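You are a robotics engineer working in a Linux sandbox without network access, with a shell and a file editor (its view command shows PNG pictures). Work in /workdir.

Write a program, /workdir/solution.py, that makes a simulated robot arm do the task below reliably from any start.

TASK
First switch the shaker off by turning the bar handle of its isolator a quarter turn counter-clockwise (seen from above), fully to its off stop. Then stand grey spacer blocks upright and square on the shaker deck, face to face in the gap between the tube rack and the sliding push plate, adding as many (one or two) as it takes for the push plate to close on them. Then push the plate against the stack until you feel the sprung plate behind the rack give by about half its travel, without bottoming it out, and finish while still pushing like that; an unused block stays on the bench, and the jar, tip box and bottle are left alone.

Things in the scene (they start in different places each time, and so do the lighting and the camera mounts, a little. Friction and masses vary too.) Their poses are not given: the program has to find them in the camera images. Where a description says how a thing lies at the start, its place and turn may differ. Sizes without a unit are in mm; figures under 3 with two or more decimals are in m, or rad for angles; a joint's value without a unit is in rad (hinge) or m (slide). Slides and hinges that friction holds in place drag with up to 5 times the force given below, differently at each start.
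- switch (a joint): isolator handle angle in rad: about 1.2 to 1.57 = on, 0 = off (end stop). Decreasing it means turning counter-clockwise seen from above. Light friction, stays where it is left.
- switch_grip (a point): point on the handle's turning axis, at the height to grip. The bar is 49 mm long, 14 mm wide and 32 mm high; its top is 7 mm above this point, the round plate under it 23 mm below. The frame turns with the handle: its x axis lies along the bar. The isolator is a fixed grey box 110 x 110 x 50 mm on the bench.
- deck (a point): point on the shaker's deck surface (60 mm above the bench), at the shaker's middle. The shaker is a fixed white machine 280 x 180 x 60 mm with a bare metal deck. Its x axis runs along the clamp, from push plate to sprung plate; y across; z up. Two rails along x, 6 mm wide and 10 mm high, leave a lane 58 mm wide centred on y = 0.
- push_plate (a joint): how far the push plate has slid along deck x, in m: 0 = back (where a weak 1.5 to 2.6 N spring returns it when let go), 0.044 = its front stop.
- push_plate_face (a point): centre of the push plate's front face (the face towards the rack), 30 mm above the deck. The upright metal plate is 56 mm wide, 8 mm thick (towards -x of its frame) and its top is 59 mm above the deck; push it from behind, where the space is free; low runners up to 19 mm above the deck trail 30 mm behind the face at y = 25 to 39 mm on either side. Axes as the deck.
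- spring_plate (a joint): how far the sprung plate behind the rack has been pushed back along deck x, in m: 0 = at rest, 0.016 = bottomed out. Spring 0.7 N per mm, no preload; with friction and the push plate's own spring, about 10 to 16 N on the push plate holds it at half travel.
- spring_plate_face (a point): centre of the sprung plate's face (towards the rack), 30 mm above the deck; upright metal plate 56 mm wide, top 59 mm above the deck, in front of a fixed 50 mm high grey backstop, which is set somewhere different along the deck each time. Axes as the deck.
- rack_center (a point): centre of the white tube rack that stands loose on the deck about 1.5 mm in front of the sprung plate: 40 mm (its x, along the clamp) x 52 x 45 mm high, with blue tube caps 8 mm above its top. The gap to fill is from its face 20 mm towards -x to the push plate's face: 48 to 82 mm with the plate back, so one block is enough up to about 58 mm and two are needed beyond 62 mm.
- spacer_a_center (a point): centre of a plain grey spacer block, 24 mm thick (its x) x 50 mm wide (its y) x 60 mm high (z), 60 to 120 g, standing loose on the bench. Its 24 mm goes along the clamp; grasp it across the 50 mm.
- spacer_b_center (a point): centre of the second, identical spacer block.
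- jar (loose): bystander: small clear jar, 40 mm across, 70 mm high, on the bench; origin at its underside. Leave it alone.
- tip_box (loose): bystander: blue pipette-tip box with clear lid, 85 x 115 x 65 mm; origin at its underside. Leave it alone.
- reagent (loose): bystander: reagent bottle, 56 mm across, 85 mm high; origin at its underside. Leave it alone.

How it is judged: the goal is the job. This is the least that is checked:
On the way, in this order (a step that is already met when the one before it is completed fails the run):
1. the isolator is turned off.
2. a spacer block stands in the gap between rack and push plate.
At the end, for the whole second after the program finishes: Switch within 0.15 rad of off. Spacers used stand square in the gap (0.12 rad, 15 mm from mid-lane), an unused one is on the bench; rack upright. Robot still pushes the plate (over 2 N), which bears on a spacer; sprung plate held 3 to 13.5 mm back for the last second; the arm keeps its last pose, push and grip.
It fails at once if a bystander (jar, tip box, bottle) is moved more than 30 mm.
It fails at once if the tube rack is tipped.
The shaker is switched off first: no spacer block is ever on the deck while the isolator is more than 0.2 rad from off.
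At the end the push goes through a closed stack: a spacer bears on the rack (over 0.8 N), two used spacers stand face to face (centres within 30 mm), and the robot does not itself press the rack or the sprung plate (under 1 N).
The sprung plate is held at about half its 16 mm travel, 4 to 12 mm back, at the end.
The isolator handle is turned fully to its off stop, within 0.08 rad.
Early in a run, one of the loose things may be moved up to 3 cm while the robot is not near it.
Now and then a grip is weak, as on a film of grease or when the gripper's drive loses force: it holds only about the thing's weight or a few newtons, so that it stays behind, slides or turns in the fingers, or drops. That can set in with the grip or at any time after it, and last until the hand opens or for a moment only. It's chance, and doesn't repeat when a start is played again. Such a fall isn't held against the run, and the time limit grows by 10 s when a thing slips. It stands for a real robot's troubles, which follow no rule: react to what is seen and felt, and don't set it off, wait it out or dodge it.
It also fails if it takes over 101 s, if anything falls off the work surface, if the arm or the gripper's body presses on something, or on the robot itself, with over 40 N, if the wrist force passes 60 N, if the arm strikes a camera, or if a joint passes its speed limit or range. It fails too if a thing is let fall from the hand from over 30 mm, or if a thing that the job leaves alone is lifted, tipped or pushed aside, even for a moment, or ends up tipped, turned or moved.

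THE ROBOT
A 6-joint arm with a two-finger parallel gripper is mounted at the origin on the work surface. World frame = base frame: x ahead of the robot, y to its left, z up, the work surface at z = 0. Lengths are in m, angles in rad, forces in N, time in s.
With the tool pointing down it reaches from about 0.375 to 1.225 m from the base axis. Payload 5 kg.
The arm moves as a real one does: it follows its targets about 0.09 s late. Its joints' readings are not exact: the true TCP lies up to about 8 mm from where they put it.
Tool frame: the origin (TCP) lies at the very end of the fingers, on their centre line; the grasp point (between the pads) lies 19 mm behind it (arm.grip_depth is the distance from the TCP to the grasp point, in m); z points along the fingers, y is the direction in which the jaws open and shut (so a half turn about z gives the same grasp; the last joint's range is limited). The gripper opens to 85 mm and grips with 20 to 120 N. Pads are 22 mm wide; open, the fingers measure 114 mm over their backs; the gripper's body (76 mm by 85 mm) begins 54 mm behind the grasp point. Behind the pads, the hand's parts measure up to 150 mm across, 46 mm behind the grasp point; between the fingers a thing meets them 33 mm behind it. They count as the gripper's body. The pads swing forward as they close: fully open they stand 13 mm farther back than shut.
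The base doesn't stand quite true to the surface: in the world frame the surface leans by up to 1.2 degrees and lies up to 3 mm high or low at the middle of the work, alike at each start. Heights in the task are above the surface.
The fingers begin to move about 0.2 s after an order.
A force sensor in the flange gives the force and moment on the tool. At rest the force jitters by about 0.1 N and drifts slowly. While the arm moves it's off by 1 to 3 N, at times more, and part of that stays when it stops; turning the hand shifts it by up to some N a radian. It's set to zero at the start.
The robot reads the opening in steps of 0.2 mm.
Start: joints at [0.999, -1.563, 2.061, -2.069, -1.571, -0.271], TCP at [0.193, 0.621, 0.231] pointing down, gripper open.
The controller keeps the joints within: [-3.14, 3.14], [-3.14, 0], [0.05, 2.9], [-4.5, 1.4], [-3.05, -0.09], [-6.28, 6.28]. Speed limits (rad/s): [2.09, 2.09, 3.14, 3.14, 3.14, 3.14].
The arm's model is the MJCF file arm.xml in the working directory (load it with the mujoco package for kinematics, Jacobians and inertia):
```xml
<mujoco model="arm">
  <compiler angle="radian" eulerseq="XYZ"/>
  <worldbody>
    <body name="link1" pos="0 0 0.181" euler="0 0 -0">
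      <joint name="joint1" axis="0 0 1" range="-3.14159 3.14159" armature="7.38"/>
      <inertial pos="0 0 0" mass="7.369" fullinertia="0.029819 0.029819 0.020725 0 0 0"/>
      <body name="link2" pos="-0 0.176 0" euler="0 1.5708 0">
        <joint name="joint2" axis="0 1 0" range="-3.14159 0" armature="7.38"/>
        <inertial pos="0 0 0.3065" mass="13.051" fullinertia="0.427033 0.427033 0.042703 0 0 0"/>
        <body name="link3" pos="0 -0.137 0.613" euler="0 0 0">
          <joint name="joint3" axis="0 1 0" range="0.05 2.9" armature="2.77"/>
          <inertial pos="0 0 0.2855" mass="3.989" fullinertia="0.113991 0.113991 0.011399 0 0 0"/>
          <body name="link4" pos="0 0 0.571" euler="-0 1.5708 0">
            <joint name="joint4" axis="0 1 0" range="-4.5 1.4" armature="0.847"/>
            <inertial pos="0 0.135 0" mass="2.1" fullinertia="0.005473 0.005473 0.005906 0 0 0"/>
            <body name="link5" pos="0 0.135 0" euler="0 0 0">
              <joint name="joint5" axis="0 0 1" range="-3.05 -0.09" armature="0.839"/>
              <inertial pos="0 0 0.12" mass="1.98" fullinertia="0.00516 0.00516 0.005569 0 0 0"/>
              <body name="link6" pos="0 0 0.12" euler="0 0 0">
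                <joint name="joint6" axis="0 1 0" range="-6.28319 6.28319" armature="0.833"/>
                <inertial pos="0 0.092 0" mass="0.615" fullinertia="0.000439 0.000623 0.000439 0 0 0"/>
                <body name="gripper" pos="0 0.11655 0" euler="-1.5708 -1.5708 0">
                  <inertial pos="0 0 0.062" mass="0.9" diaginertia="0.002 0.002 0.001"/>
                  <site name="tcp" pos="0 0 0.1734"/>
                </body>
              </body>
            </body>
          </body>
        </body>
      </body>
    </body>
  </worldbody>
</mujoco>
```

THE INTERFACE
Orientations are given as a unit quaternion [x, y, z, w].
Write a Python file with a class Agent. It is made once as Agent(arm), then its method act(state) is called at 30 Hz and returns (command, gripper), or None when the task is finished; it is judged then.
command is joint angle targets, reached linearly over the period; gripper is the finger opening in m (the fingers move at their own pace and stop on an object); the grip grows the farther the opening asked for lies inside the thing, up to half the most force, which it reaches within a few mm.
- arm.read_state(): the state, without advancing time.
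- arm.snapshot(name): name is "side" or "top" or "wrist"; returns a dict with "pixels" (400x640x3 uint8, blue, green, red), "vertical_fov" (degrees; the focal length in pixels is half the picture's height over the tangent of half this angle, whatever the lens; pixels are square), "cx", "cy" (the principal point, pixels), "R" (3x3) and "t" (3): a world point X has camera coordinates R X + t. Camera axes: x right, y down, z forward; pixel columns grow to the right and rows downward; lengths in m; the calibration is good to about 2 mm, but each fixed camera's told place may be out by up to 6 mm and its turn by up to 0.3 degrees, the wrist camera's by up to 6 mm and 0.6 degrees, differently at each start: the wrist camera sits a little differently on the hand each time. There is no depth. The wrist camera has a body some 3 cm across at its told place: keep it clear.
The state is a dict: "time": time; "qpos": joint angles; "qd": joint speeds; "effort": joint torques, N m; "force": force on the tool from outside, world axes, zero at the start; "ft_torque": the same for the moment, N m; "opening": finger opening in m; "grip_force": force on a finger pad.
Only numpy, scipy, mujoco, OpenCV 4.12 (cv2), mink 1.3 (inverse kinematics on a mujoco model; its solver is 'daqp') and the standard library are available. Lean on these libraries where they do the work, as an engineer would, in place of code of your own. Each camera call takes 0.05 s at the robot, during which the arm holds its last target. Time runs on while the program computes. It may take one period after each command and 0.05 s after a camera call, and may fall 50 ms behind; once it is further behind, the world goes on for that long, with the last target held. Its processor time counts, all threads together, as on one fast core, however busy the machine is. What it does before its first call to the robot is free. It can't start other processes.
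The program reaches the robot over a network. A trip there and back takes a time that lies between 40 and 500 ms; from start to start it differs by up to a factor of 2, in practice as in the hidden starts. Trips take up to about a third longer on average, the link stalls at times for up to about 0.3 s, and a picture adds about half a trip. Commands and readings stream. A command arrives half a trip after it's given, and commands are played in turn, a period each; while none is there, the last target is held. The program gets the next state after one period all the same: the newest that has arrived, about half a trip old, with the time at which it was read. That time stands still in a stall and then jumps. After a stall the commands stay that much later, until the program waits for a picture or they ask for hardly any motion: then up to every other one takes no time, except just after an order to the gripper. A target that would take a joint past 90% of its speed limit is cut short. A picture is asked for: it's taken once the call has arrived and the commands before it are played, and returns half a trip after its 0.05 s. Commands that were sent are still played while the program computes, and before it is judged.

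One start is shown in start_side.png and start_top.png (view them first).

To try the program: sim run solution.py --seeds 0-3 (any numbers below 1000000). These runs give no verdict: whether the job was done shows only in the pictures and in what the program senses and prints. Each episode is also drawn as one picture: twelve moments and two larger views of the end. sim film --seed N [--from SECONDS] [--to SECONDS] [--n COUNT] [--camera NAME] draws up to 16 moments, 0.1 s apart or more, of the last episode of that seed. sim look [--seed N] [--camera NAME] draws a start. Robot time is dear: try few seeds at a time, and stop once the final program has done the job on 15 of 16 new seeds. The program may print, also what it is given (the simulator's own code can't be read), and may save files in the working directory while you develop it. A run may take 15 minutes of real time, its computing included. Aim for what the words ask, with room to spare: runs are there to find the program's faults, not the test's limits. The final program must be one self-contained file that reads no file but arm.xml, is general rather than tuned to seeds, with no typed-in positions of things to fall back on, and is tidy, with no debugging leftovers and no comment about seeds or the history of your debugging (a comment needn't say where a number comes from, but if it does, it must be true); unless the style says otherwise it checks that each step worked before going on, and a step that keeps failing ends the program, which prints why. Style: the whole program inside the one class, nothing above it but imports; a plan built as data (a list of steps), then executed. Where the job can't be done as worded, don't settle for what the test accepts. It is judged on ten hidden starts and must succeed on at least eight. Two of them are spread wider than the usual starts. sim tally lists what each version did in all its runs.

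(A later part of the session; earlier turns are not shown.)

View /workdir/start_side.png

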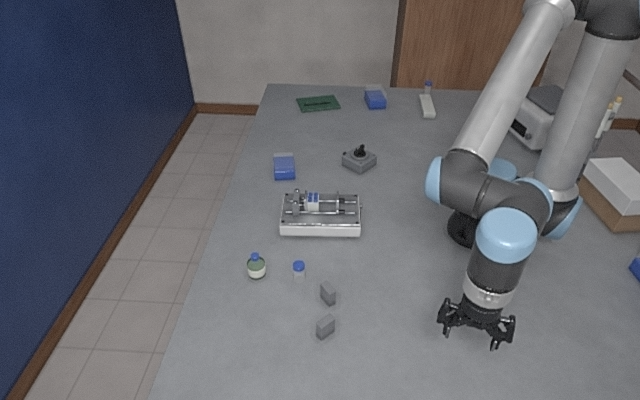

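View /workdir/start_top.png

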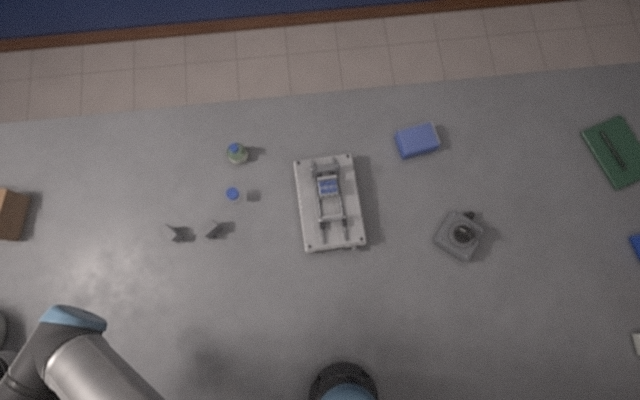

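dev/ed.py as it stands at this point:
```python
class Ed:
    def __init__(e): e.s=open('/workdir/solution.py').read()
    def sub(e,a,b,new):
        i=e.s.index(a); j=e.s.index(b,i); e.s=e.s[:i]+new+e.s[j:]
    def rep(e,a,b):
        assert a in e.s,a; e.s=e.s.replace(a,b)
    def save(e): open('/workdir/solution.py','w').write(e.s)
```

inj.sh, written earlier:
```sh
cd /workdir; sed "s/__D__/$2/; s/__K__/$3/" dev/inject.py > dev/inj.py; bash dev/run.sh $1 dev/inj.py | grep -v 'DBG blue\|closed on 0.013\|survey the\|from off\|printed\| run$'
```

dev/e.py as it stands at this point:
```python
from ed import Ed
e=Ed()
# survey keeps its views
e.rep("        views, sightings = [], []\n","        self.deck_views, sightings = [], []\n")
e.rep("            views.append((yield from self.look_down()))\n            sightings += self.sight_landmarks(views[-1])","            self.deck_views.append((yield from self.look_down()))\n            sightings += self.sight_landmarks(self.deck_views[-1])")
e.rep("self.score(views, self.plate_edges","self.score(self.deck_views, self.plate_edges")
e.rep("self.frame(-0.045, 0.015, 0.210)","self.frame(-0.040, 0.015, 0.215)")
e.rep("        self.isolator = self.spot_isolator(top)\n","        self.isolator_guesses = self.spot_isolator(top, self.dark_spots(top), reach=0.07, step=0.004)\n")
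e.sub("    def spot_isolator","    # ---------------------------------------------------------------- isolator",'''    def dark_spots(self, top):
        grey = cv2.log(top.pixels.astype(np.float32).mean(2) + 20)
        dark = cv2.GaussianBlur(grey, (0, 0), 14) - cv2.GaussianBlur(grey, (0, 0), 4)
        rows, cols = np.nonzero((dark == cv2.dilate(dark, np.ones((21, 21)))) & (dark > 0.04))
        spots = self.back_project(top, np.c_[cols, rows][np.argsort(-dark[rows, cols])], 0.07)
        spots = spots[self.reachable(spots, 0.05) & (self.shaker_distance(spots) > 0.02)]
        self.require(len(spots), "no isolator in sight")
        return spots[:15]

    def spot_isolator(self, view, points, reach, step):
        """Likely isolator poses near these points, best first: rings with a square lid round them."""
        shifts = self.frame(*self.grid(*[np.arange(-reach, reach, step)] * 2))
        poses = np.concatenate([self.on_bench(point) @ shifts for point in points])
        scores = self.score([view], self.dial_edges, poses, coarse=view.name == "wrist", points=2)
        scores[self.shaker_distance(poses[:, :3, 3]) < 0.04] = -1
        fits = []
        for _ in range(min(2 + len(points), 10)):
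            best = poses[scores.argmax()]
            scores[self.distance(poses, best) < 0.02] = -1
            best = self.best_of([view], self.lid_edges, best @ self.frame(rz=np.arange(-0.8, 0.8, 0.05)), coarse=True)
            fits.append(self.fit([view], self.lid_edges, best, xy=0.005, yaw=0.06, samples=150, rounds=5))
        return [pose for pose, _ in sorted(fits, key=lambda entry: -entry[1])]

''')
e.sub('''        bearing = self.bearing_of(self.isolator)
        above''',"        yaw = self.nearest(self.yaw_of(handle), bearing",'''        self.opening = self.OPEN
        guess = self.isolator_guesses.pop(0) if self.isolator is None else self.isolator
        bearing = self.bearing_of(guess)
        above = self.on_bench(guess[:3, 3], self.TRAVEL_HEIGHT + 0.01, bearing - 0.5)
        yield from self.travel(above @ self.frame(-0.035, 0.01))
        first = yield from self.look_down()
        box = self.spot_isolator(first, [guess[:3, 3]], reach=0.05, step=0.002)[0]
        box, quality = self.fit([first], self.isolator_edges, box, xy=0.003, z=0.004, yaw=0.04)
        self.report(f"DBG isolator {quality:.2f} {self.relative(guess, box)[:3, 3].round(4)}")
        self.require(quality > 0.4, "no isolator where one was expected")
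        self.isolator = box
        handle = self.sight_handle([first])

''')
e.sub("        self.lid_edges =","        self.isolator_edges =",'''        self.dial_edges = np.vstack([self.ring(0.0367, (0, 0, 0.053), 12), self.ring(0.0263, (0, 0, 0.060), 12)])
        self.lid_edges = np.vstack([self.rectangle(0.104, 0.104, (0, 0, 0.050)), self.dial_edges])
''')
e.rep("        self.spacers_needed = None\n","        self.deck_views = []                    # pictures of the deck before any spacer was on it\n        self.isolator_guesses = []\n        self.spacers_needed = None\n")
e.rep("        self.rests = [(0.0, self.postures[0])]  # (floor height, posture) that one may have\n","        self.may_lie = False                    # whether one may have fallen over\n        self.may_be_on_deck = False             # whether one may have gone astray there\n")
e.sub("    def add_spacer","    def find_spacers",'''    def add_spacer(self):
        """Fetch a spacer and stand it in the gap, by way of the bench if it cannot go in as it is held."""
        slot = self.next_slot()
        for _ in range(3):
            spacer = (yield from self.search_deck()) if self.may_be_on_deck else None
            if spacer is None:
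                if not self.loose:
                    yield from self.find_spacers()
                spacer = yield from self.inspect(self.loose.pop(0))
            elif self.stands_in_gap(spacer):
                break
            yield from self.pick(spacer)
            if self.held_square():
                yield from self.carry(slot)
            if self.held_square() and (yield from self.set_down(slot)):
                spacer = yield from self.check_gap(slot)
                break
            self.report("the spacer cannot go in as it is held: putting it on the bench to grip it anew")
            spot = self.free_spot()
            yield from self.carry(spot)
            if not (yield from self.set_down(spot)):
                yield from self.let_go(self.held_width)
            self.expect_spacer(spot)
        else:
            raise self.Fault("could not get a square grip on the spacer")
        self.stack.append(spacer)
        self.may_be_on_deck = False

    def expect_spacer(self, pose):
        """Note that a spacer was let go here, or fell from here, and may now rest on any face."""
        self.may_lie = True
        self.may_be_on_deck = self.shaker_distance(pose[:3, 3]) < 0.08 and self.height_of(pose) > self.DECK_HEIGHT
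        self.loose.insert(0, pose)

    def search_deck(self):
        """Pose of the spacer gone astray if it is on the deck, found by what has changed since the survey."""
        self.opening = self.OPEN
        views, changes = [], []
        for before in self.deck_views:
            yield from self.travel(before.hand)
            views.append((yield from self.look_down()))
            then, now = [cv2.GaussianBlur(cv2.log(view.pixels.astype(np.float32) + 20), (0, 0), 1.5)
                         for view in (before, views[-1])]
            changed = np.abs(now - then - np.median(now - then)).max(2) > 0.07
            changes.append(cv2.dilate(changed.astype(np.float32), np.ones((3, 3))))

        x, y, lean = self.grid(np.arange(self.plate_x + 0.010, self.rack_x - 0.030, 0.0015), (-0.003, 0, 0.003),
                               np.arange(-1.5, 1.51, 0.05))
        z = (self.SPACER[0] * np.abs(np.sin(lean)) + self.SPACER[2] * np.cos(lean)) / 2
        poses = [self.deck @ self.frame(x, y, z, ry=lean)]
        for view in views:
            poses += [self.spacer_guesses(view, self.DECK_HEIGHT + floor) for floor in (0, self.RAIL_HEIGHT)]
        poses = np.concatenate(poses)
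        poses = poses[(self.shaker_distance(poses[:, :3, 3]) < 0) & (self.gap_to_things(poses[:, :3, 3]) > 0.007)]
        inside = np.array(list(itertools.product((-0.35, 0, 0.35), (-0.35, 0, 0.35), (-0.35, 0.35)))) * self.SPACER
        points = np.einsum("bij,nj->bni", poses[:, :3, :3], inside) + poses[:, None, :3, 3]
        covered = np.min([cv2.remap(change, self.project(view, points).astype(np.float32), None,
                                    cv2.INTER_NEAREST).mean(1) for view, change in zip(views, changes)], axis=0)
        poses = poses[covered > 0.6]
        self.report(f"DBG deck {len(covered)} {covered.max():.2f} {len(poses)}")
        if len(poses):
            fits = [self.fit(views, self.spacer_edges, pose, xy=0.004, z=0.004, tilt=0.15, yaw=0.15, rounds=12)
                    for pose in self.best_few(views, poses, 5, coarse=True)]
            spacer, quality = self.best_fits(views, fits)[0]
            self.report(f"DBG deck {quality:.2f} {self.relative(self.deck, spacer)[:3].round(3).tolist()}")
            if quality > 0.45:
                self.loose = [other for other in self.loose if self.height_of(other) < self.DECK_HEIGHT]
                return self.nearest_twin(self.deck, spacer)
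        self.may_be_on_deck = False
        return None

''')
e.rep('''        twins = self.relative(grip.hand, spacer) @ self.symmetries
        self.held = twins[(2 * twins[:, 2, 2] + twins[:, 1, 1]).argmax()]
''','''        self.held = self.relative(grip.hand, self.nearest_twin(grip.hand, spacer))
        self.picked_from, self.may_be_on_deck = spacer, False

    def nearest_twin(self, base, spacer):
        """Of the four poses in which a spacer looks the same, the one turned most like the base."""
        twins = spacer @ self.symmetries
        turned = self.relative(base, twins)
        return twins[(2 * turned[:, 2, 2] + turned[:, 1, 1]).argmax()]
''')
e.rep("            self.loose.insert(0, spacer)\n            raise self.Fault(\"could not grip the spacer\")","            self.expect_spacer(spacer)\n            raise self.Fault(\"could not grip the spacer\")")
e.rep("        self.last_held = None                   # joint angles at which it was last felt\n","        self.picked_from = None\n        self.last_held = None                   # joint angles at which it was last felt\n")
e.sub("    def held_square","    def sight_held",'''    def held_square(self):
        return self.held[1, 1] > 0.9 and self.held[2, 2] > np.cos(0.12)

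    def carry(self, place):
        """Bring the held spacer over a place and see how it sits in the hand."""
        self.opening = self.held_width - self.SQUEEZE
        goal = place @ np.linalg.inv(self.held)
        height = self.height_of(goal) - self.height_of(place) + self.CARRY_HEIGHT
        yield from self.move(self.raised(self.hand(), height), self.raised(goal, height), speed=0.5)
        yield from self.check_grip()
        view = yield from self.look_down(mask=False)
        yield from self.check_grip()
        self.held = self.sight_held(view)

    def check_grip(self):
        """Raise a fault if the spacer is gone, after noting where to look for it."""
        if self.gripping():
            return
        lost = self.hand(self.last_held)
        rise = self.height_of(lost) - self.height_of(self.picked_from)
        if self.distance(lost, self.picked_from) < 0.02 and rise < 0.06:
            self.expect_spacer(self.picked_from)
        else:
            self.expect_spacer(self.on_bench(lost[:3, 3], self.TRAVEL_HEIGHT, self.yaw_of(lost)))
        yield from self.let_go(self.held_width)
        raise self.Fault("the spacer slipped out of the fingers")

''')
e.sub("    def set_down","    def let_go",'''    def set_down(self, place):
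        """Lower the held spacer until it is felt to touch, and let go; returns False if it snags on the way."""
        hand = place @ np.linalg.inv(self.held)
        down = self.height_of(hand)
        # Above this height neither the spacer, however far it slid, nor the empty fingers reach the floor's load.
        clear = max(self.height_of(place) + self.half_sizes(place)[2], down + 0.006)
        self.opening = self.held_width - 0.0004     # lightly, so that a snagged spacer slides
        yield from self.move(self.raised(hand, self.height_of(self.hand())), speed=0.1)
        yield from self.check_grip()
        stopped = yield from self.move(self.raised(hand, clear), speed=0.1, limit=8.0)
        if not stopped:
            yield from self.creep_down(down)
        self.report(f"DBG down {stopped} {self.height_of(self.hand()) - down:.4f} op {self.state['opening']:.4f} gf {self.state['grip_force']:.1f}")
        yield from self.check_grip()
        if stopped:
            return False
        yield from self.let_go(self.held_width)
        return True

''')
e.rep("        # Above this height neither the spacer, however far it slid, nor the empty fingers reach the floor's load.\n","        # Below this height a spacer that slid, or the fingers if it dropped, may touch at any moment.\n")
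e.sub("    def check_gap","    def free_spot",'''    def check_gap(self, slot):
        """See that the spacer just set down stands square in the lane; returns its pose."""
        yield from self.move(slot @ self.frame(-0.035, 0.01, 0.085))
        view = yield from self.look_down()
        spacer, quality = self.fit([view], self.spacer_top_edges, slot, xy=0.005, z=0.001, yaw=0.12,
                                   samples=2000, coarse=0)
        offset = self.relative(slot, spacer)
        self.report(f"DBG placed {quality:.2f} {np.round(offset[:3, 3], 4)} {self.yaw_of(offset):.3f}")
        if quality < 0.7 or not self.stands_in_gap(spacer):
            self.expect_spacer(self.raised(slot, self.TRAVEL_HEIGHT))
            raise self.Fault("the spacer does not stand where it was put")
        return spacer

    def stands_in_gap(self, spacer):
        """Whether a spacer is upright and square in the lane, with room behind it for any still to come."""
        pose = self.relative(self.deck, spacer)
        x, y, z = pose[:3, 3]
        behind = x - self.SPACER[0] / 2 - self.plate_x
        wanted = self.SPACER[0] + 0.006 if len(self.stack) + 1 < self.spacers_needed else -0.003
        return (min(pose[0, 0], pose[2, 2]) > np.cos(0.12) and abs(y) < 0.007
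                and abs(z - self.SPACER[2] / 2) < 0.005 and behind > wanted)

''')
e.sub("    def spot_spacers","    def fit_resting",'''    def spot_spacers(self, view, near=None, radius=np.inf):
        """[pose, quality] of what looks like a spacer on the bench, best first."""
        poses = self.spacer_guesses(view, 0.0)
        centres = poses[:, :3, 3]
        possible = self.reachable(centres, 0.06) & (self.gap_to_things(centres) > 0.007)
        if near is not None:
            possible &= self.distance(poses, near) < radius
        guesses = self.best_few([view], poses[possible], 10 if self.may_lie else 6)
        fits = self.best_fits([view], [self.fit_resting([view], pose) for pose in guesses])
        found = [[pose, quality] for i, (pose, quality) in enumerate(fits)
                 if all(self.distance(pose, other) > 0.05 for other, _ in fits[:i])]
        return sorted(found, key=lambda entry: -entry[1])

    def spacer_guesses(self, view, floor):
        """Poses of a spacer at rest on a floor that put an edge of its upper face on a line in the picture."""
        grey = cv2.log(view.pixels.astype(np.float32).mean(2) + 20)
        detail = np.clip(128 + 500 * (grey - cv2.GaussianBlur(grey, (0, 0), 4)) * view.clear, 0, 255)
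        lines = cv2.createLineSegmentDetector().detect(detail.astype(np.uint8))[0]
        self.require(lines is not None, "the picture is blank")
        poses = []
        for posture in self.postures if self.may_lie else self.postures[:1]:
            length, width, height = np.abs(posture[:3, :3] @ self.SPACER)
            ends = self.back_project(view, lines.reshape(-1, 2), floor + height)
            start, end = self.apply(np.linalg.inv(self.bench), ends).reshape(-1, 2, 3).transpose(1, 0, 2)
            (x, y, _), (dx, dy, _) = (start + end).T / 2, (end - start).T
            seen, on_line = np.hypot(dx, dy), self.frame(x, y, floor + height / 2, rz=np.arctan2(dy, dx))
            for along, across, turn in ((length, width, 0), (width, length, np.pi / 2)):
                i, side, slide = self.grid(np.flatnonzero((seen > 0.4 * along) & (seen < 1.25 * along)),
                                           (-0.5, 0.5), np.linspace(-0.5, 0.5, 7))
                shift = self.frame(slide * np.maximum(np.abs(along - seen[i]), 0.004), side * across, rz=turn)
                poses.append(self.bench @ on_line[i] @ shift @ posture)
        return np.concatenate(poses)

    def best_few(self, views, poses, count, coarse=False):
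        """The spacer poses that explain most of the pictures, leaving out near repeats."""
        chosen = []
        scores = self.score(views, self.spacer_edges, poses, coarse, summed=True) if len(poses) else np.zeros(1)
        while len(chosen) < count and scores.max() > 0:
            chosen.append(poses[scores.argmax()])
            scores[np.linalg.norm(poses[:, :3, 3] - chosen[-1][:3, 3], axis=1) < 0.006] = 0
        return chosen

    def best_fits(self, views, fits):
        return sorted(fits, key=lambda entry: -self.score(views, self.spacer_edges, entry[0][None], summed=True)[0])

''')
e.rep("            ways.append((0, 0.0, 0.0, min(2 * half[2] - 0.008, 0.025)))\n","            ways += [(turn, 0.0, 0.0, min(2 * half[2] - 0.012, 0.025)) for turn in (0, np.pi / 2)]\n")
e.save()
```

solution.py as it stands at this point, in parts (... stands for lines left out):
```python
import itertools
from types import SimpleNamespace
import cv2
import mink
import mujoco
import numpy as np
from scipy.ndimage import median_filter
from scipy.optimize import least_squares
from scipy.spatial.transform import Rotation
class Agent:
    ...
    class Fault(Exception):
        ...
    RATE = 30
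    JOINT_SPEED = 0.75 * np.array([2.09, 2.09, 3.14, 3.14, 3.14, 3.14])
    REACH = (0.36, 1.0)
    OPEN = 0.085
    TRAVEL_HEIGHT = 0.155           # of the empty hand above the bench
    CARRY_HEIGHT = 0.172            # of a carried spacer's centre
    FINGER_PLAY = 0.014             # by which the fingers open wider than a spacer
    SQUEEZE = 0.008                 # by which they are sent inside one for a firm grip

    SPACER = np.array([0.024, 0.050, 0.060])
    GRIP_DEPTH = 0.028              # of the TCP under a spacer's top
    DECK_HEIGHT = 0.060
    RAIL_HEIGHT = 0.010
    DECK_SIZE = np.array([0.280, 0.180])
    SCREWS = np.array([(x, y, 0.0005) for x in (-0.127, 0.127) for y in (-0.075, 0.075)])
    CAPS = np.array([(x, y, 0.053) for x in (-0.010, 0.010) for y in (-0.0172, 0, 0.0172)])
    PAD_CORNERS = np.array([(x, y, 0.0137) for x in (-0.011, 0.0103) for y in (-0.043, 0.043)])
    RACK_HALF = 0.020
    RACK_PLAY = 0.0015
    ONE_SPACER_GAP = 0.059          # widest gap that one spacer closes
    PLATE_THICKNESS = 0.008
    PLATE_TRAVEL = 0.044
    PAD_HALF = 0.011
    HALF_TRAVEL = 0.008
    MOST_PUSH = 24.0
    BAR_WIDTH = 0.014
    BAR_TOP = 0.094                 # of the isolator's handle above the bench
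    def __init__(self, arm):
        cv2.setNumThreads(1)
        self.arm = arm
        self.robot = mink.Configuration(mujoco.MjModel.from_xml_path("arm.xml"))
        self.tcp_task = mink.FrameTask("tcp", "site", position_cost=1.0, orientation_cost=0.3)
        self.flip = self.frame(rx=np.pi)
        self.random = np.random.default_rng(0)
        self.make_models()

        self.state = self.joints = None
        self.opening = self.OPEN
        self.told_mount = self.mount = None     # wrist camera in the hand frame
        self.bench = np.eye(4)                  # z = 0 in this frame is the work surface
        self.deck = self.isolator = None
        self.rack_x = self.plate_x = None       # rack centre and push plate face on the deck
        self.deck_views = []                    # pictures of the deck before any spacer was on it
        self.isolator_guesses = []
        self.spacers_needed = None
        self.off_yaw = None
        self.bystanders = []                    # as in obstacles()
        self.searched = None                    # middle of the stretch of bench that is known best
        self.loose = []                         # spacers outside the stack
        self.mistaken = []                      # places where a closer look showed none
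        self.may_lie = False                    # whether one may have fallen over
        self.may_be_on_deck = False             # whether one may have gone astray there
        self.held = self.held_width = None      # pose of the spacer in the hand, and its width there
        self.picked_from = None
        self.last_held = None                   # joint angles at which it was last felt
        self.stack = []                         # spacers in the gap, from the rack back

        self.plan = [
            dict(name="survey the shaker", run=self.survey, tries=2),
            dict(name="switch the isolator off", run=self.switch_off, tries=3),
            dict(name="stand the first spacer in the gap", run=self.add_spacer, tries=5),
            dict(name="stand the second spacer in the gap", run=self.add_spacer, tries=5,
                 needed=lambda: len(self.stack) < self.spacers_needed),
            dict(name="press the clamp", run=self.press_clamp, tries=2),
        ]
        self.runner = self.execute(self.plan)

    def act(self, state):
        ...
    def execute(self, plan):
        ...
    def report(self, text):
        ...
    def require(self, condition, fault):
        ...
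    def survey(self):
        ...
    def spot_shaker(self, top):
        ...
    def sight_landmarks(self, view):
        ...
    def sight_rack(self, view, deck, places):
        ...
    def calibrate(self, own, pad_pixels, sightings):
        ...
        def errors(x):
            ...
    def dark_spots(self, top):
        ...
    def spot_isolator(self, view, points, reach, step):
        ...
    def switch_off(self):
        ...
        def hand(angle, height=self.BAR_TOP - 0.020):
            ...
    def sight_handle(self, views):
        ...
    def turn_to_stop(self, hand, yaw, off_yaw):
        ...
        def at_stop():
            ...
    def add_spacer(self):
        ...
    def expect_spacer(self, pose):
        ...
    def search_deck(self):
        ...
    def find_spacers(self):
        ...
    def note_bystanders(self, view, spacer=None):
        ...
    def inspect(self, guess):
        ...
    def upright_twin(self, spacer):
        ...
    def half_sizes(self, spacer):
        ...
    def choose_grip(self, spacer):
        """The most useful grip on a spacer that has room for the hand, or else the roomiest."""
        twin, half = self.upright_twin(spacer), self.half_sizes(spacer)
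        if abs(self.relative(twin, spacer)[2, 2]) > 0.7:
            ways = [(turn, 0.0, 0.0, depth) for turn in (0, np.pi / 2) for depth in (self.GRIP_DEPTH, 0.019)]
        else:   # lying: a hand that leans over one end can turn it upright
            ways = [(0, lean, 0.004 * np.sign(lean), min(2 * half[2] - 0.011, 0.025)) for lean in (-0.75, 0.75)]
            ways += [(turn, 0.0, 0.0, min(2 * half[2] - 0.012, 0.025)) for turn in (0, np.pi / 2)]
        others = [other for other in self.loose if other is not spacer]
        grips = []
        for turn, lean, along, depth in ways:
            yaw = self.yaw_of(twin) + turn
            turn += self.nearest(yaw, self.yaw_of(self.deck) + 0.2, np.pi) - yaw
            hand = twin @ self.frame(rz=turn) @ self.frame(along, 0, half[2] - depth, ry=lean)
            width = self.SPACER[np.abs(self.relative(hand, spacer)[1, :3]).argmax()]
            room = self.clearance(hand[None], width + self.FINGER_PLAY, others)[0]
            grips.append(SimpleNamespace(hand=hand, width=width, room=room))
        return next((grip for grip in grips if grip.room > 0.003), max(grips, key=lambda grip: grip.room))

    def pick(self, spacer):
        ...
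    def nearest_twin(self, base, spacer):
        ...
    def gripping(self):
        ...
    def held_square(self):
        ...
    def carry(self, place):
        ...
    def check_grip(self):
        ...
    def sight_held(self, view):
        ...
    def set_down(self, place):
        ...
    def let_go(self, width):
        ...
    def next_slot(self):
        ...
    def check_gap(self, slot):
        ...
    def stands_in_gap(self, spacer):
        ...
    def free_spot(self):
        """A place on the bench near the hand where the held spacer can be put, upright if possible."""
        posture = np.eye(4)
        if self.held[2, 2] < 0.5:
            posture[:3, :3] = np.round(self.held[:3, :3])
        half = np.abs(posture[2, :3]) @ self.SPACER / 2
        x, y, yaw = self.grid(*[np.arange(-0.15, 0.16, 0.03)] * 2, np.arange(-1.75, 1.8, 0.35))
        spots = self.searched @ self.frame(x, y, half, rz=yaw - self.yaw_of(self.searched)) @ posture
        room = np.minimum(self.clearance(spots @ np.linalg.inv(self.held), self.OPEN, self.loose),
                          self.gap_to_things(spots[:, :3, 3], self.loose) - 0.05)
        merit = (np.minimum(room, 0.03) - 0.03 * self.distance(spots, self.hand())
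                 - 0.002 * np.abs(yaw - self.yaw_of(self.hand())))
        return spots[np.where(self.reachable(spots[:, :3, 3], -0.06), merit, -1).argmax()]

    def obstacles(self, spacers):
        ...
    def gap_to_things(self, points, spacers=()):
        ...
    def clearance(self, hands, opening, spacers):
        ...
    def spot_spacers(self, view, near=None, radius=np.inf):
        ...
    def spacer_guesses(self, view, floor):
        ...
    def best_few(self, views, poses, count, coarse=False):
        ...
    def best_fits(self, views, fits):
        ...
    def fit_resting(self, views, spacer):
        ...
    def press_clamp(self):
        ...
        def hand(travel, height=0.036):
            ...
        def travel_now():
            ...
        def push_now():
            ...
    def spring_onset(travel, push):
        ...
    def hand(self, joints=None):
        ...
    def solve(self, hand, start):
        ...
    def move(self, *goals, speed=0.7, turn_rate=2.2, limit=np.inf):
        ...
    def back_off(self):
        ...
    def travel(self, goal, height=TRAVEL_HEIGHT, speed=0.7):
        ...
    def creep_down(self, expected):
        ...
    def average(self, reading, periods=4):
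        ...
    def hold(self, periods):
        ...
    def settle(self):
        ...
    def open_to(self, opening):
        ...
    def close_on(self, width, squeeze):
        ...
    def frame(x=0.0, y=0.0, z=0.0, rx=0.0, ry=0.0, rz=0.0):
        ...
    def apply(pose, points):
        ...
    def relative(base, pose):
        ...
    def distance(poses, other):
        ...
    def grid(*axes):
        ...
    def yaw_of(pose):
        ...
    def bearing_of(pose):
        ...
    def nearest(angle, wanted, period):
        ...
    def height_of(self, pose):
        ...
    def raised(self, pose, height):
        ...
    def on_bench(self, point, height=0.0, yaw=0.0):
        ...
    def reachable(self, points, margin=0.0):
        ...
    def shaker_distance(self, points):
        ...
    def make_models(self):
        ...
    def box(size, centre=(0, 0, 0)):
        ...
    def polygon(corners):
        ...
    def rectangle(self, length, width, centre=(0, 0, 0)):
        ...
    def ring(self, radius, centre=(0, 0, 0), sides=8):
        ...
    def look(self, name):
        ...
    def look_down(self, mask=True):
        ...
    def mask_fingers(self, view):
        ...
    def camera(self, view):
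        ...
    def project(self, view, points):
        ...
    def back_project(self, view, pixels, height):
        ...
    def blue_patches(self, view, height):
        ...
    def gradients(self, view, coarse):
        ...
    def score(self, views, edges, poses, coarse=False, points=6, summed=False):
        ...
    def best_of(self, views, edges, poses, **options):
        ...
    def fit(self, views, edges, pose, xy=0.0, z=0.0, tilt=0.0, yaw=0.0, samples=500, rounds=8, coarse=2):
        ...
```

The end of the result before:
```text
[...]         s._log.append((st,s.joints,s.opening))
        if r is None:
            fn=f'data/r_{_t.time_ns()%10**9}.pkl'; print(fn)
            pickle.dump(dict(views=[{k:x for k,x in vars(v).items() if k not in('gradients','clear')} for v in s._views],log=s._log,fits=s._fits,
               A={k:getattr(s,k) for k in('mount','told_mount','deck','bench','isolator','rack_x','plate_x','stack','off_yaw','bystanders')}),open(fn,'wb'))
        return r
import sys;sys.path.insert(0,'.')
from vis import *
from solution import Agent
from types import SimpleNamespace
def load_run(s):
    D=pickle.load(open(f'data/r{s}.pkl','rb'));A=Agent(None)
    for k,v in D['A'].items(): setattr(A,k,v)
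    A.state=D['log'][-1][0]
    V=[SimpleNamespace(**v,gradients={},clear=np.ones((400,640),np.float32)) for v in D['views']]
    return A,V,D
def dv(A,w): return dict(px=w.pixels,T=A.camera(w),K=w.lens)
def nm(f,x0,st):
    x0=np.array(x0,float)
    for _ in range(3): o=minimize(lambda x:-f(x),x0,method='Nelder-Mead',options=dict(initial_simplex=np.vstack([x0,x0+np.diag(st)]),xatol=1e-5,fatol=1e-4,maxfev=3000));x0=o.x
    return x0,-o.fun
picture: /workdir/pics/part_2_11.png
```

```bash
cd /workdir && cat > dev/e.py <<'E'
from ed import Ed
e=Ed()
e.rep('''                if not self.loose:
                    yield from self.find_spacers()
                spacer = yield from self.inspect(self.loose.pop(0))
''','''                upright = [pose for pose in self.loose if self.stands_on_bench(pose)]
                if len(self.stack) + len(upright) >= self.spacers_needed:
                    self.loose = upright    # one that fell can stay where it is
                if not self.loose:
                    yield from self.find_spacers()
                spacer = yield from self.inspect(self.loose.pop(0))
''')
e.rep('''    def stands_in_gap(self''','''    def stands_on_bench(self, spacer):
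        pose = self.relative(self.bench, spacer)
        return abs(pose[2, 2]) > np.cos(0.12) and abs(pose[2, 3] - self.SPACER[2] / 2) < 0.005

    def stands_in_gap(self''')
e.rep('''        posture = np.eye(4)
        if self.held[2, 2] < 0.5:
            posture[:3, :3] = np.round(self.held[:3, :3])
''','''        posture, leans = np.eye(4), [0.0]
        if self.held[2, 2] < 0.5:   # it has to lie, with room for the grip that will stand it up
            posture[:3, :3] = np.round(self.held[:3, :3])
            leans += [-self.LEAN, self.LEAN]
''')
e.rep('''        room = np.minimum(self.clearance(spots @ np.linalg.inv(self.held), self.OPEN, self.loose),
                          self.gap_to_things(spots[:, :3, 3], self.loose) - 0.05)
''','''        hands = spots @ np.linalg.inv(self.held)
        room = np.min([self.clearance(hands @ self.frame(ry=lean), self.OPEN, self.loose) for lean in leans]
                      + [self.gap_to_things(spots[:, :3, 3], self.loose) - 0.05], axis=0)
''')
e.rep('''            ways = [(0, lean, 0.004 * np.sign(lean), min(2 * half[2] - 0.011, 0.025)) for lean in (-0.75, 0.75)]
''','''            ways = [(0, side * self.LEAN, side * 0.004, min(2 * half[2] - 0.011, 0.025)) for side in (-1, 1)]
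''')
e.rep('''    DECK_HEIGHT = 0.060
''','''    LEAN = 0.75                     # of the hand on a lying spacer
    DECK_HEIGHT = 0.060
''')
e.rep('run=self.switch_off, tries=3','run=self.switch_off, tries=4')
e.rep('''        return next((grip for grip''','''        self.report(f"DBG rooms {[round(float(g.room), 3) for g in grips]}")
        return next((grip for grip''')
e.save()
E
(cd dev && python e.py); bash dev/inj.sh 11 0.003 0; bash dev/inj.sh 14 0.003 1
```

```text
seed 11: ran (31.05 s, 0.66 s of it while the program computed)
  peaks (forces smoothed over 0.04 s; joint_speed as a share of its limit): {'wrist_N': 14.84, 'joint_speed': 0.74}
    [  5.1 s] the gap is 54.0 mm and takes 1 spacer(s)
    [  6.8 s] DBG isolator 0.84 [ 0.0065 -0.0098 -0.0004]
    [ 15.5 s] switch the isolator off: done
    [ 17.6 s] DBG found [([0.343, 0.357], 2.59), ([0.542, 0.331], 2.09), ([0.435, -0.101], 0.37), ([0.708, -0.356], 0.31)]
    [ 17.6 s] DBG rooms [0.095, 0.104, 0.102, 0.102]
    [ 17.6 s] DBG rooms [0.023, 0.032, 0.016, 0.025]
    [ 19.7 s] DBG spacer [1.02] [-0.0033 -0.001 ] z 0.0293
    [ 19.7 s] DBG rooms [0.094, 0.103, 0.106, 0.106]
    [ 19.7 s] DBG grip room 0.0937 width 0.05
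    [ 22.4 s] DBG closed on 0.0492 62.7
    [ 24.2 s] INJECT
    [ 25.8 s] stand the first spacer in the gap: the spacer slipped out of the fingers
    [ 29.6 s] DBG deck 23321 0.67 5
    Traceback (most recent call last):
      File "/workdir/dev/dbg.py", line 1164, in act
        try: r=super().act(st)
               ~~~~~~~~~~~^^^^
      File "/workdir/dev/dbg.py", line 1145, in act
        r = super().act(st)
      File "/workdir/dev/dbg.py", line 103, in act
        next(self.runner)
        ~~~~^^^^^^^^^^^^^
      File "/workdir/dev/dbg.py", line 114, in execute
        yield from step["run"]()
      File "/workdir/dev/dbg.py", line 313, in add_spacer
        spacer = (yield from self.search_deck()) if self.may_be_on_deck else None
                  ^^^^^^^^^^^^^^^^^^^^^^^^^^^^^
      File "/workdir/dev/dbg.py", line 375, in search_deck
        spacer, quality = self.best_fits(views, fits)[0]
                          ~~~~~~~~~~~~~~~~~~~~~~~~~~~^^^
    IndexError: list index out of range
    
seed 11 drawn, picture: /workdir/pics/film_31_11.png
seed 14: ran (72.11 s, 1.47 s of it while the program computed)
  peaks (forces smoothed over 0.04 s; joint_speed as a share of its limit): {'wrist_N': 12.6, 'joint_speed': 0.69}
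    [  5.0 s] the gap is 70.6 mm and takes 2 spacer(s)
    [  6.8 s] DBG isolator 0.84 [ 0.0074 -0.0105  0.0005]
    [ 15.1 s] switch the isolator off: done
    [ 17.7 s] DBG found [([0.425, 0.403], 0.67), ([0.403, 0.313], 1.61), ([0.666, -0.706], 0.36)]
    [ 17.7 s] DBG rooms [0.034, 0.043, 0.023, 0.023]
    [ 17.7 s] DBG rooms [0.027, 0.03, 0.034, 0.042]
    [ 19.4 s] DBG spacer [1.01] [ 0.0032 -0.0022] z 0.0294
    [ 19.4 s] DBG rooms [0.034, 0.043, 0.02, 0.02]
    [ 19.4 s] DBG grip room 0.0341 width 0.05
    [ 22.2 s] DBG closed on 0.0492 62.6
    [ 24.5 s] DBG held [35. 36. 28. 33.] [ 0.0009 -0.      0.0019] 0.008 op 0.0492 gf 62.0
    [ 29.7 s] DBG down False -0.0033 op 0.0496 gf 22.9
    [ 31.4 s] DBG placed 1.21 [ 0.0019 -0.001  -0.0015] 0.008
    [ 31.4 s] stand the first spacer in the gap: done
    [ 33.3 s] DBG spacer [0.82] [-0.002  -0.0016] z 0.0306
    [ 33.3 s] DBG rooms [0.107, 0.107, 0.133, 0.133]
    [ 33.3 s] DBG grip room 0.1074 width 0.05
    [ 35.9 s] DBG closed on 0.0492 63.4
    [ 37.9 s] INJECT
    [ 39.5 s] stand the second spacer in the gap: the spacer slipped out of the fingers
    [ 43.1 s] DBG deck 17830 1.00 1298
    [ 43.1 s] DBG deck 0.99 [[0.989, -0.007, 0.144, -0.027], [-0.005, 0.996, 0.086, -0.003], [-0.144, -0.086, 0.986, 0.036]]
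    [ 43.1 s] DBG rooms [0.007, 0.007, -0.013, -0.004]
    [ 43.1 s] DBG grip room 0.0071 width 0.05
    [ 46.4 s] DBG closed on 0.0419 0.0
    [ 47.4 s] stand the second spacer in the gap: could not grip the spacer
    [ 51.0 s] DBG deck 17911 1.00 1388
    [ 51.0 s] DBG deck 0.76 [[0.939, -0.0, -0.345, -0.04], [-0.006, 1.0, -0.018, 0.003], [0.345, 0.019, 0.939, 0.04]]
    [ 51.0 s] DBG rooms [0.006, 0.006, -0.004, -0.001]
    [ 51.0 s] DBG grip room 0.0056 width 0.05
    [ 54.2 s] DBG closed on 0.0419 0.0
    [ 55.0 s] stand the second spacer in the gap: could not grip the spacer
    [ 58.8 s] DBG deck 17556 1.00 1350
    [ 58.8 s] DBG deck 0.98 [[-0.986, 0.009, 0.164, -0.027], [0.012, -0.992, 0.128, -0.001], [0.164, 0.128, 0.978, 0.042]]
    [ 58.8 s] DBG rooms [0.008, 0.008, -0.006, 0.003]
    [ 58.8 s] DBG grip room 0.0078 width 0.05
    [ 61.8 s] DBG closed on 0.0419 0.0
    [ 62.8 s] stand the second spacer in the gap: could not grip the spacer
    [ 66.4 s] DBG deck 18528 1.00 1364
    [ 66.4 s] DBG deck 0.99 [[0.99, -0.008, 0.144, -0.029], [-0.006, 0.995, 0.096, -0.003], [-0.144, -0.096, 0.985, 0.027]]
    [ 66.4 s] DBG rooms [0.008, 0.008, -0.013, -0.012]
    [ 66.4 s] DBG grip room 0.0080 width 0.05
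    [ 69.8 s] DBG closed on 0.0419 0.0
    [ 70.7 s] stand the second spacer in the gap: could not grip the spacer
    [ 70.7 s] giving up: could not stand the second spacer in the gap in 5 tries
seed 14 drawn, picture: /workdir/pics/film_32_14.png
```

```bash
cd /workdir && cat dev/show.py; python - <<'E'
import sys; sys.path.insert(0,'dev')
import pickle,cv2,numpy as np
ims=[]
for s,idx in((14,None),(11,None)):
    D=pickle.load(open(f'data/r{s}.pkl','rb'))
    print([(i,v['name'],round(v['time'],1)) for i,v in enumerate(D['views'])])
    V=D['views']
    sel=[v for v in V if (s==14 and 40<v['time']<44) or (s==11 and 26<v['time']<31)]
    ims.append(np.hstack([v['pixels'] for v in sel[:2]]))
cv2.imwrite('dev/a.png',cv2.resize(np.vstack(ims),None,fx=1.4,fy=1.4))
E
```

View /workdir/dev/a.png

```text
from vis import *
import sys
D=pickle.load(open(f'data/r{sys.argv[1]}.pkl','rb'));ims=[]
sel=eval(sys.argv[2]) if len(sys.argv)>2 else range(len(D['views']));k=float(sys.argv[3]) if len(sys.argv)>3 else .75
for i in sel:
    w=D['views'][i];im=cv2.resize(w['pixels'],None,fx=k,fy=k,interpolation=cv2.INTER_AREA if k<1 else cv2.INTER_CUBIC)
    best={}
    for j,E,p,q,T in D['fits']:
        if j==i:
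            key=(len(E),tuple((p[:2,3]/.04).round()))
            if q>best.get(key,(0,))[0]: best[key]=(q,E,p,T)
    if len(sys.argv)<5:
      for q,E,p,T in best.values(): draw(dict(T=T,K=w['lens']),E,p,k,im,(0,255,0) if q>.6 else (0,0,255))
    cv2.putText(im,f"{i} t={w['time']:.1f} "+' '.join('%.2f'%b[0] for b in list(best.values())[:6]),(4,14),0,.45,(0,255,255));ims.append(im)
cv2.imwrite('dev/a.png',tile(ims,max(1,int(1930/(640*k)))))
[(0, 'top', 0.0), (1, 'wrist', 0.0), (2, 'wrist', 2.8), (3, 'wrist', 4.7), (4, 'wrist', 6.6), (5, 'wrist', 7.6), (6, 'wrist', 14.8), (7, 'wrist', 17.4), (8, 'side', 17.7), (9, 'wrist', 19.2), (10, 'wrist', 24.3), (11, 'wrist', 31.2), (12, 'wrist', 33.1), (13, 'wrist', 38.3), (14, 'wrist', 41.0), (15, 'wrist', 42.9), (16, 'wrist', 48.9), (17, 'wrist', 50.7), (18, 'wrist', 56.7), (19, 'wrist', 58.5), (20, 'wrist', 64.4), (21, 'wrist', 66.2)]
[(0, 'top', 0.0), (1, 'wrist', 0.0), (2, 'wrist', 2.7), (3, 'wrist', 4.7), (4, 'wrist', 6.5), (5, 'wrist', 7.4), (6, 'wrist', 15.1), (7, 'wrist', 17.4), (8, 'side', 17.6), (9, 'wrist', 19.3), (10, 'wrist', 24.5), (11, 'wrist', 27.4), (12, 'wrist', 29.2)]
```

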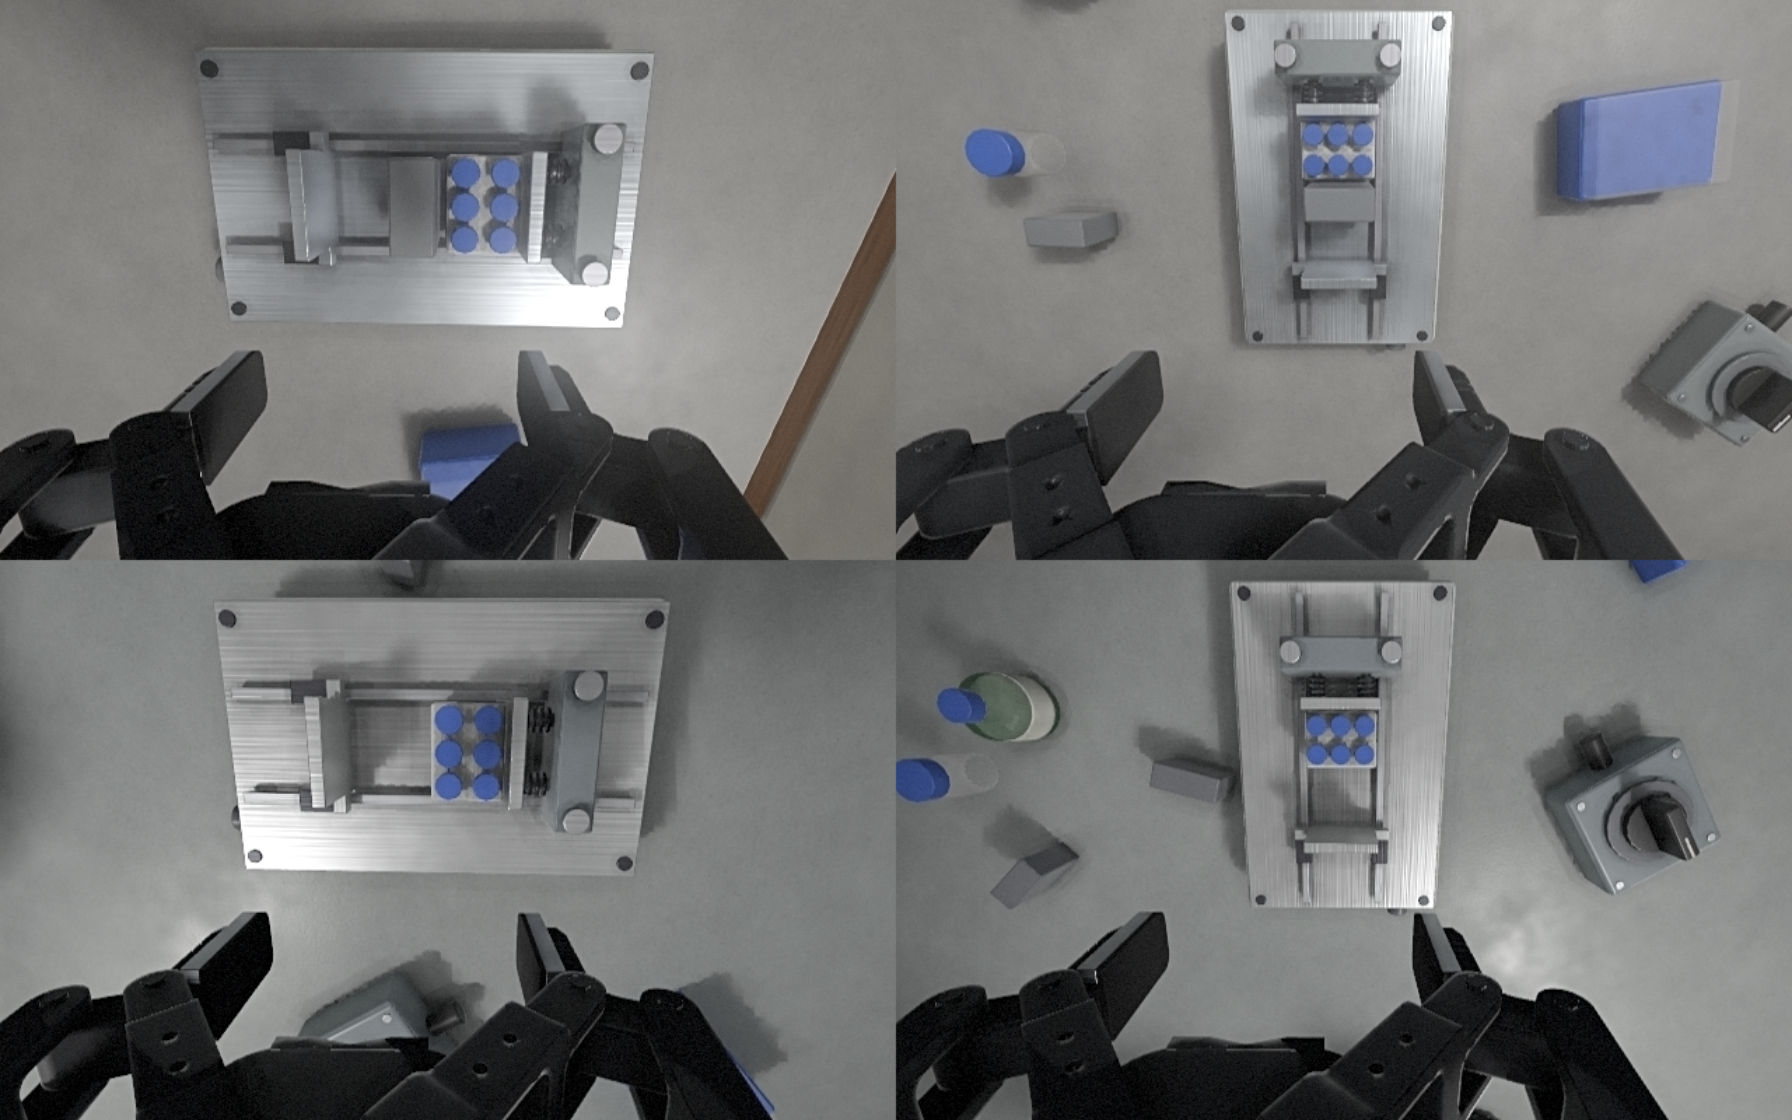

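```bash
cd /workdir && cat > dev/e.py <<'E'
from ed import Ed
e=Ed()
e.sub('    def search_deck(self):','    def find_spacers','''    def search_deck(self):
        """Pose of the spacer gone astray if it is on the deck, found by what has changed there."""
        def changed_share(poses):
            inside = np.transpose(self.grid((-0.35, 0, 0.35), (-0.35, 0, 0.35), (-0.35, 0.35))) * self.SPACER
            points = np.einsum("bij,nj->bni", poses[:, :3, :3], inside) + poses[:, None, :3, 3]
            return np.min([cv2.remap(change, self.project(view, points).astype(np.float32), None, cv2.INTER_NEAREST,
                                     borderValue=1).mean(1) for view, change in zip(views, changes)], axis=0)

        self.opening = self.OPEN
        views, changes = [], []
        for before in self.deck_views[::-1]:
            yield from self.travel(before.hand)
            views.append((yield from self.look_down()))
            then, now = [cv2.GaussianBlur(cv2.log(view.pixels.astype(np.float32) + 20), (0, 0), 1.5)
                         for view in (before, views[-1])]
            changed = (np.abs(now - then - np.median(now - then)).max(2) > 0.07) | (before.clear == 0)
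            changes.append(cv2.dilate(changed.astype(np.float32), np.ones((3, 3))))

        x, y, lean = self.grid(np.arange(self.plate_x + 0.010, self.rack_x - 0.030, 0.0015), (-0.003, 0, 0.003),
                               np.arange(-1.5, 1.51, 0.05))
        z = (self.SPACER[0] * np.abs(np.sin(lean)) + self.SPACER[2] * np.cos(lean)) / 2
        poses = [self.deck @ self.frame(x, y, z, ry=lean)]
        for view in views[-2:]:
            poses += [self.spacer_guesses(view, self.DECK_HEIGHT + floor) for floor in (0, self.RAIL_HEIGHT)]
        poses = np.concatenate(poses)
        poses = poses[(self.shaker_distance(poses[:, :3, 3]) < 0) & (self.gap_to_things(poses[:, :3, 3]) > 0.007)]
        self.report(f"DBG deck {len(poses)} {changed_share(poses).max():.2f}")
        fits = [self.fit(views, self.spacer_edges, pose, xy=0.004, z=0.004, tilt=0.15, yaw=0.15, rounds=12)
                for pose in self.best_few(views, poses[changed_share(poses) > 0.6], 5, coarse=True)]
        for spacer, quality in self.best_fits(views, fits):
            self.report(f"DBG deck {quality:.2f} {changed_share(spacer[None])} {self.relative(self.deck, spacer)[:3].round(3).tolist()}")
            if quality > 0.45 and changed_share(spacer[None])[0] > 0.6:
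                self.loose = [other for other in self.loose if self.height_of(other) < self.DECK_HEIGHT]
                return self.nearest_twin(self.deck, spacer)
        self.may_be_on_deck = False
        return None

''')
e.rep('''            raise self.Fault("the spacer does not stand where it was put")
''','''            raise self.Fault("the spacer does not stand where it was put")
        self.deck_views.append(view)
''')
e.rep("# pictures of the deck before any spacer was on it","# pictures of the deck with no stray spacer on it")
e.save()
E
(cd dev && python e.py)
cat > dev/inject2.py <<'E'


_Plain = Agent
class Agent(_Plain):
    _n = 0
    def act(s, st):
        r = super().act(st)
        if r is not None and s.gripping() and s._n == 0 and len(s.stack) == min(__K__, s.spacers_needed - 1) and s.height_of(s.hand()) < .092 + __D__ and s.distance(s.hand(), s.next_slot()) < .01:
            s._n = 1; s.report('INJECT')
        if r is not None and 0 < s._n < 9:
            s._n += 1; return r[0], .056
        return r
E
sed 's/inject.py/inject2.py/' dev/inj.sh > dev/inj2.sh
bash dev/inj.sh 14 0.003 1 | grep -v rooms; bash dev/inj2.sh 15 0.03 1| grep -v rooms; bash dev/inj2.sh 16 0.05 0| grep -v rooms
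```

```text
seed 14: ran (69.28 s, 0.95 s of it while the program computed)
  peaks (forces smoothed over 0.04 s; joint_speed as a share of its limit): {'wrist_N': 13.28, 'joint_speed': 0.69}
    [  4.9 s] the gap is 70.2 mm and takes 2 spacer(s)
    [  6.9 s] DBG isolator 0.82 [ 0.0074 -0.0107  0.0006]
    [ 15.0 s] switch the isolator off: done
    [ 17.7 s] DBG found [([0.409, 0.315], 1.76), ([0.425, 0.403], 0.68)]
    [ 19.5 s] DBG spacer [0.88] [-0.0011  0.0029] z 0.0293
    [ 19.5 s] DBG grip room 0.0338 width 0.05
    [ 22.2 s] DBG closed on 0.0492 62.9
    [ 24.5 s] DBG held [34. 34. 36. 34.] [-0.0006  0.      0.0013] 0.055 op 0.0492 gf 62.1
    [ 29.8 s] DBG down False -0.0032 op 0.0496 gf 22.5
    [ 31.5 s] DBG placed 0.99 [ 0.0022 -0.001  -0.0011] 0.017
    [ 31.5 s] stand the first spacer in the gap: done
    [ 33.3 s] DBG spacer [0.91] [-0.0023 -0.0012] z 0.0307
    [ 33.3 s] DBG grip room 0.1078 width 0.05
    [ 36.0 s] DBG closed on 0.0492 63.4
    [ 38.0 s] INJECT
    [ 39.5 s] stand the second spacer in the gap: the spacer slipped out of the fingers
    [ 43.2 s] DBG deck 17880 0.50
    [ 45.2 s] stand the second spacer in the gap: no spacer where one was expected
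    [ 46.7 s] DBG found [([0.522, 0.225], 1.91), ([0.675, -0.099], 0.56), ([0.501, -0.804], 0.51), ([0.706, -0.307], 0.42), ([0.484, -0.361], 0.39)]
    [ 48.7 s] DBG spacer [0.91] [-0.001   0.0018] z 0.0301
    [ 48.7 s] DBG grip room 0.0241 width 0.05
    [ 51.3 s] DBG closed on 0.0489 63.2
    [ 53.2 s] DBG held [37. 37. 38. 37.] [0.0008 0.     0.0013] 0.014 op 0.0489 gf 62.5
    [ 58.5 s] DBG down False -0.0011 op 0.0496 gf 21.6
    [ 60.2 s] DBG placed 1.10 [ 0.0004 -0.0012 -0.0014] -0.004
    [ 60.2 s] stand the second spacer in the gap: done
    [ 66.8 s] DBG closed 0.0237 onset 0.0234
    [ 67.9 s] pushing with 9.6 N; the sprung plate has given 8.0 mm by feel and 7.7 mm by sight 0.88
    [ 67.9 s] press the clamp: done
seed 14 drawn, picture: /workdir/pics/film_33_14.png
seed 15: ran (62.84 s, 1.23 s of it while the program computed)
  peaks (forces smoothed over 0.04 s; joint_speed as a share of its limit): {'wrist_N': 27.14, 'joint_speed': 0.72}
    [  4.8 s] the gap is 68.3 mm and takes 2 spacer(s)
    [  6.4 s] DBG isolator 0.90 [-0.0032 -0.0103 -0.0003]
    [ 14.7 s] switch the isolator off: done
    [ 16.8 s] DBG found [([0.552, 0.155], 2.19), ([0.501, 0.154], 0.73), ([0.369, 0.208], 1.61), ([0.536, -0.378], 0.31), ([0.447, 0.186], 0.31)]
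    [ 18.8 s] DBG spacer [0.83] [ 0.0031 -0.0002] z 0.0296
    [ 18.8 s] DBG grip room 0.0679 width 0.05
    [ 21.5 s] DBG closed on 0.0489 62.6
    [ 23.4 s] DBG held [43. 43. 36. 36.] [-0.      0.      0.0019] 0.013 op 0.0489 gf 61.9
    [ 28.9 s] DBG down False -0.0017 op 0.0496 gf 21.5
    [ 30.6 s] DBG placed 0.98 [ 0.0009 -0.0008 -0.0014] 0.014
    [ 30.6 s] stand the first spacer in the gap: done
    [ 32.5 s] DBG spacer [1.17] [-0.0002 -0.0006] z 0.0305
    [ 32.5 s] DBG grip room 0.0062 width 0.05
    [ 35.3 s] DBG closed on 0.0489 62.7
    [ 37.7 s] DBG held [39. 37. 27. 38.] [ 0.0013 -0.      0.0019] 0.014 op 0.0496 gf 23.2
    [ 38.7 s] INJECT
    [ 39.2 s] DBG down False 0.0280 op 0.0559 gf 0.0
    [ 40.1 s] stand the second spacer in the gap: the spacer slipped out of the fingers
    [ 43.6 s] DBG deck 17937 1.00
    [ 43.6 s] DBG deck 0.79 [0.8888889] [[-0.998, 0.057, -0.004, -0.039], [-0.002, 0.031, 1.0, 0.003], [0.057, 0.998, -0.031, 0.028]]
    [ 43.6 s] DBG grip room 0.0094 width 0.06
    [ 48.1 s] DBG closed on 0.0520 0.0
    [ 49.0 s] stand the second spacer in the gap: could not grip the spacer
    [ 52.7 s] DBG deck 16672 1.00
    [ 52.7 s] DBG deck 0.98 [0.8333333] [[0.995, 0.001, 0.099, -0.039], [0.003, 0.999, -0.04, 0.003], [-0.099, 0.04, 0.994, 0.027]]
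    [ 52.7 s] stand the second spacer in the gap: done
    [ 60.3 s] DBG closed 0.0218 onset 0.0218
    [ 61.4 s] pushing with 9.5 N; the sprung plate has given 8.0 mm by feel and 8.7 mm by sight 0.89
    [ 61.4 s] press the clamp: done
seed 15 drawn, picture: /workdir/pics/film_34_15.png
seed 16: ran (62.44 s, 2.06 s of it while the program computed)
  peaks (forces smoothed over 0.04 s; joint_speed as a share of its limit): {'wrist_N': 15.87, 'joint_speed': 0.73}
    [  4.9 s] the gap is 69.4 mm and takes 2 spacer(s)
    [  6.6 s] DBG isolator 0.83 [ 0.0068 -0.0029 -0.0008]
    [ 15.2 s] switch the isolator off: done
    [ 17.6 s] DBG found [([0.468, 0.495], 2.02), ([0.481, 0.177], 1.99), ([0.667, -0.301], 0.44)]
    [ 19.9 s] DBG spacer [0.88] [-0.0024 -0.0004] z 0.0293
    [ 19.9 s] DBG grip room 0.0883 width 0.05
    [ 22.5 s] DBG closed on 0.0492 63.7
    [ 25.4 s] DBG held [39. 43. 44. 37.] [0.0017 0.     0.0068] 0.027 op 0.0492 gf 63.1
    [ 26.1 s] INJECT
    [ 26.6 s] DBG down True 0.0284 op 0.0559 gf 0.0
    [ 27.5 s] stand the first spacer in the gap: the spacer slipped out of the fingers
    [ 30.4 s] DBG deck 22279 1.00
    [ 30.4 s] DBG deck 0.87 [1.] [[0.617, 0.024, 0.787, -0.016], [0.028, 0.998, -0.053, -0.004], [-0.787, 0.055, 0.615, 0.033]]
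    [ 30.4 s] DBG grip room 0.0179 width 0.05
    [ 34.8 s] DBG closed on 0.0419 0.0
    [ 35.8 s] stand the first spacer in the gap: could not grip the spacer
    [ 38.7 s] DBG deck 22181 1.00
    [ 38.7 s] DBG deck 0.95 [1.] [[0.508, 0.03, 0.861, -0.018], [0.029, 0.998, -0.052, -0.003], [-0.861, 0.052, 0.506, 0.019]]
    [ 38.7 s] DBG grip room 0.0152 width 0.05
    [ 43.1 s] DBG closed on 0.0419 0.0
    [ 44.0 s] stand the first spacer in the gap: could not grip the spacer
    [ 47.1 s] DBG deck 23381 1.00
    [ 47.1 s] DBG deck 0.96 [1.] [[0.511, 0.027, 0.859, -0.018], [0.031, 0.998, -0.05, -0.003], [-0.859, 0.052, 0.51, 0.02]]
    [ 47.1 s] DBG grip room 0.0155 width 0.05
    [ 51.5 s] DBG closed on 0.0419 0.0
    [ 52.5 s] stand the first spacer in the gap: could not grip the spacer
    [ 55.4 s] DBG deck 22640 1.00
    [ 55.4 s] DBG deck 0.93 [1.] [[0.523, 0.034, 0.851, -0.017], [0.023, 0.998, -0.055, -0.003], [-0.852, 0.048, 0.522, 0.022]]
    [ 55.4 s] DBG grip room 0.0184 width 0.05
    [ 60.1 s] DBG closed on 0.0419 0.0
    [ 61.0 s] stand the first spacer in the gap: could not grip the spacer
    [ 61.0 s] giving up: could not stand the first spacer in the gap in 5 tries
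seed 16 drawn, picture: /workdir/pics/film_35_16.png
```

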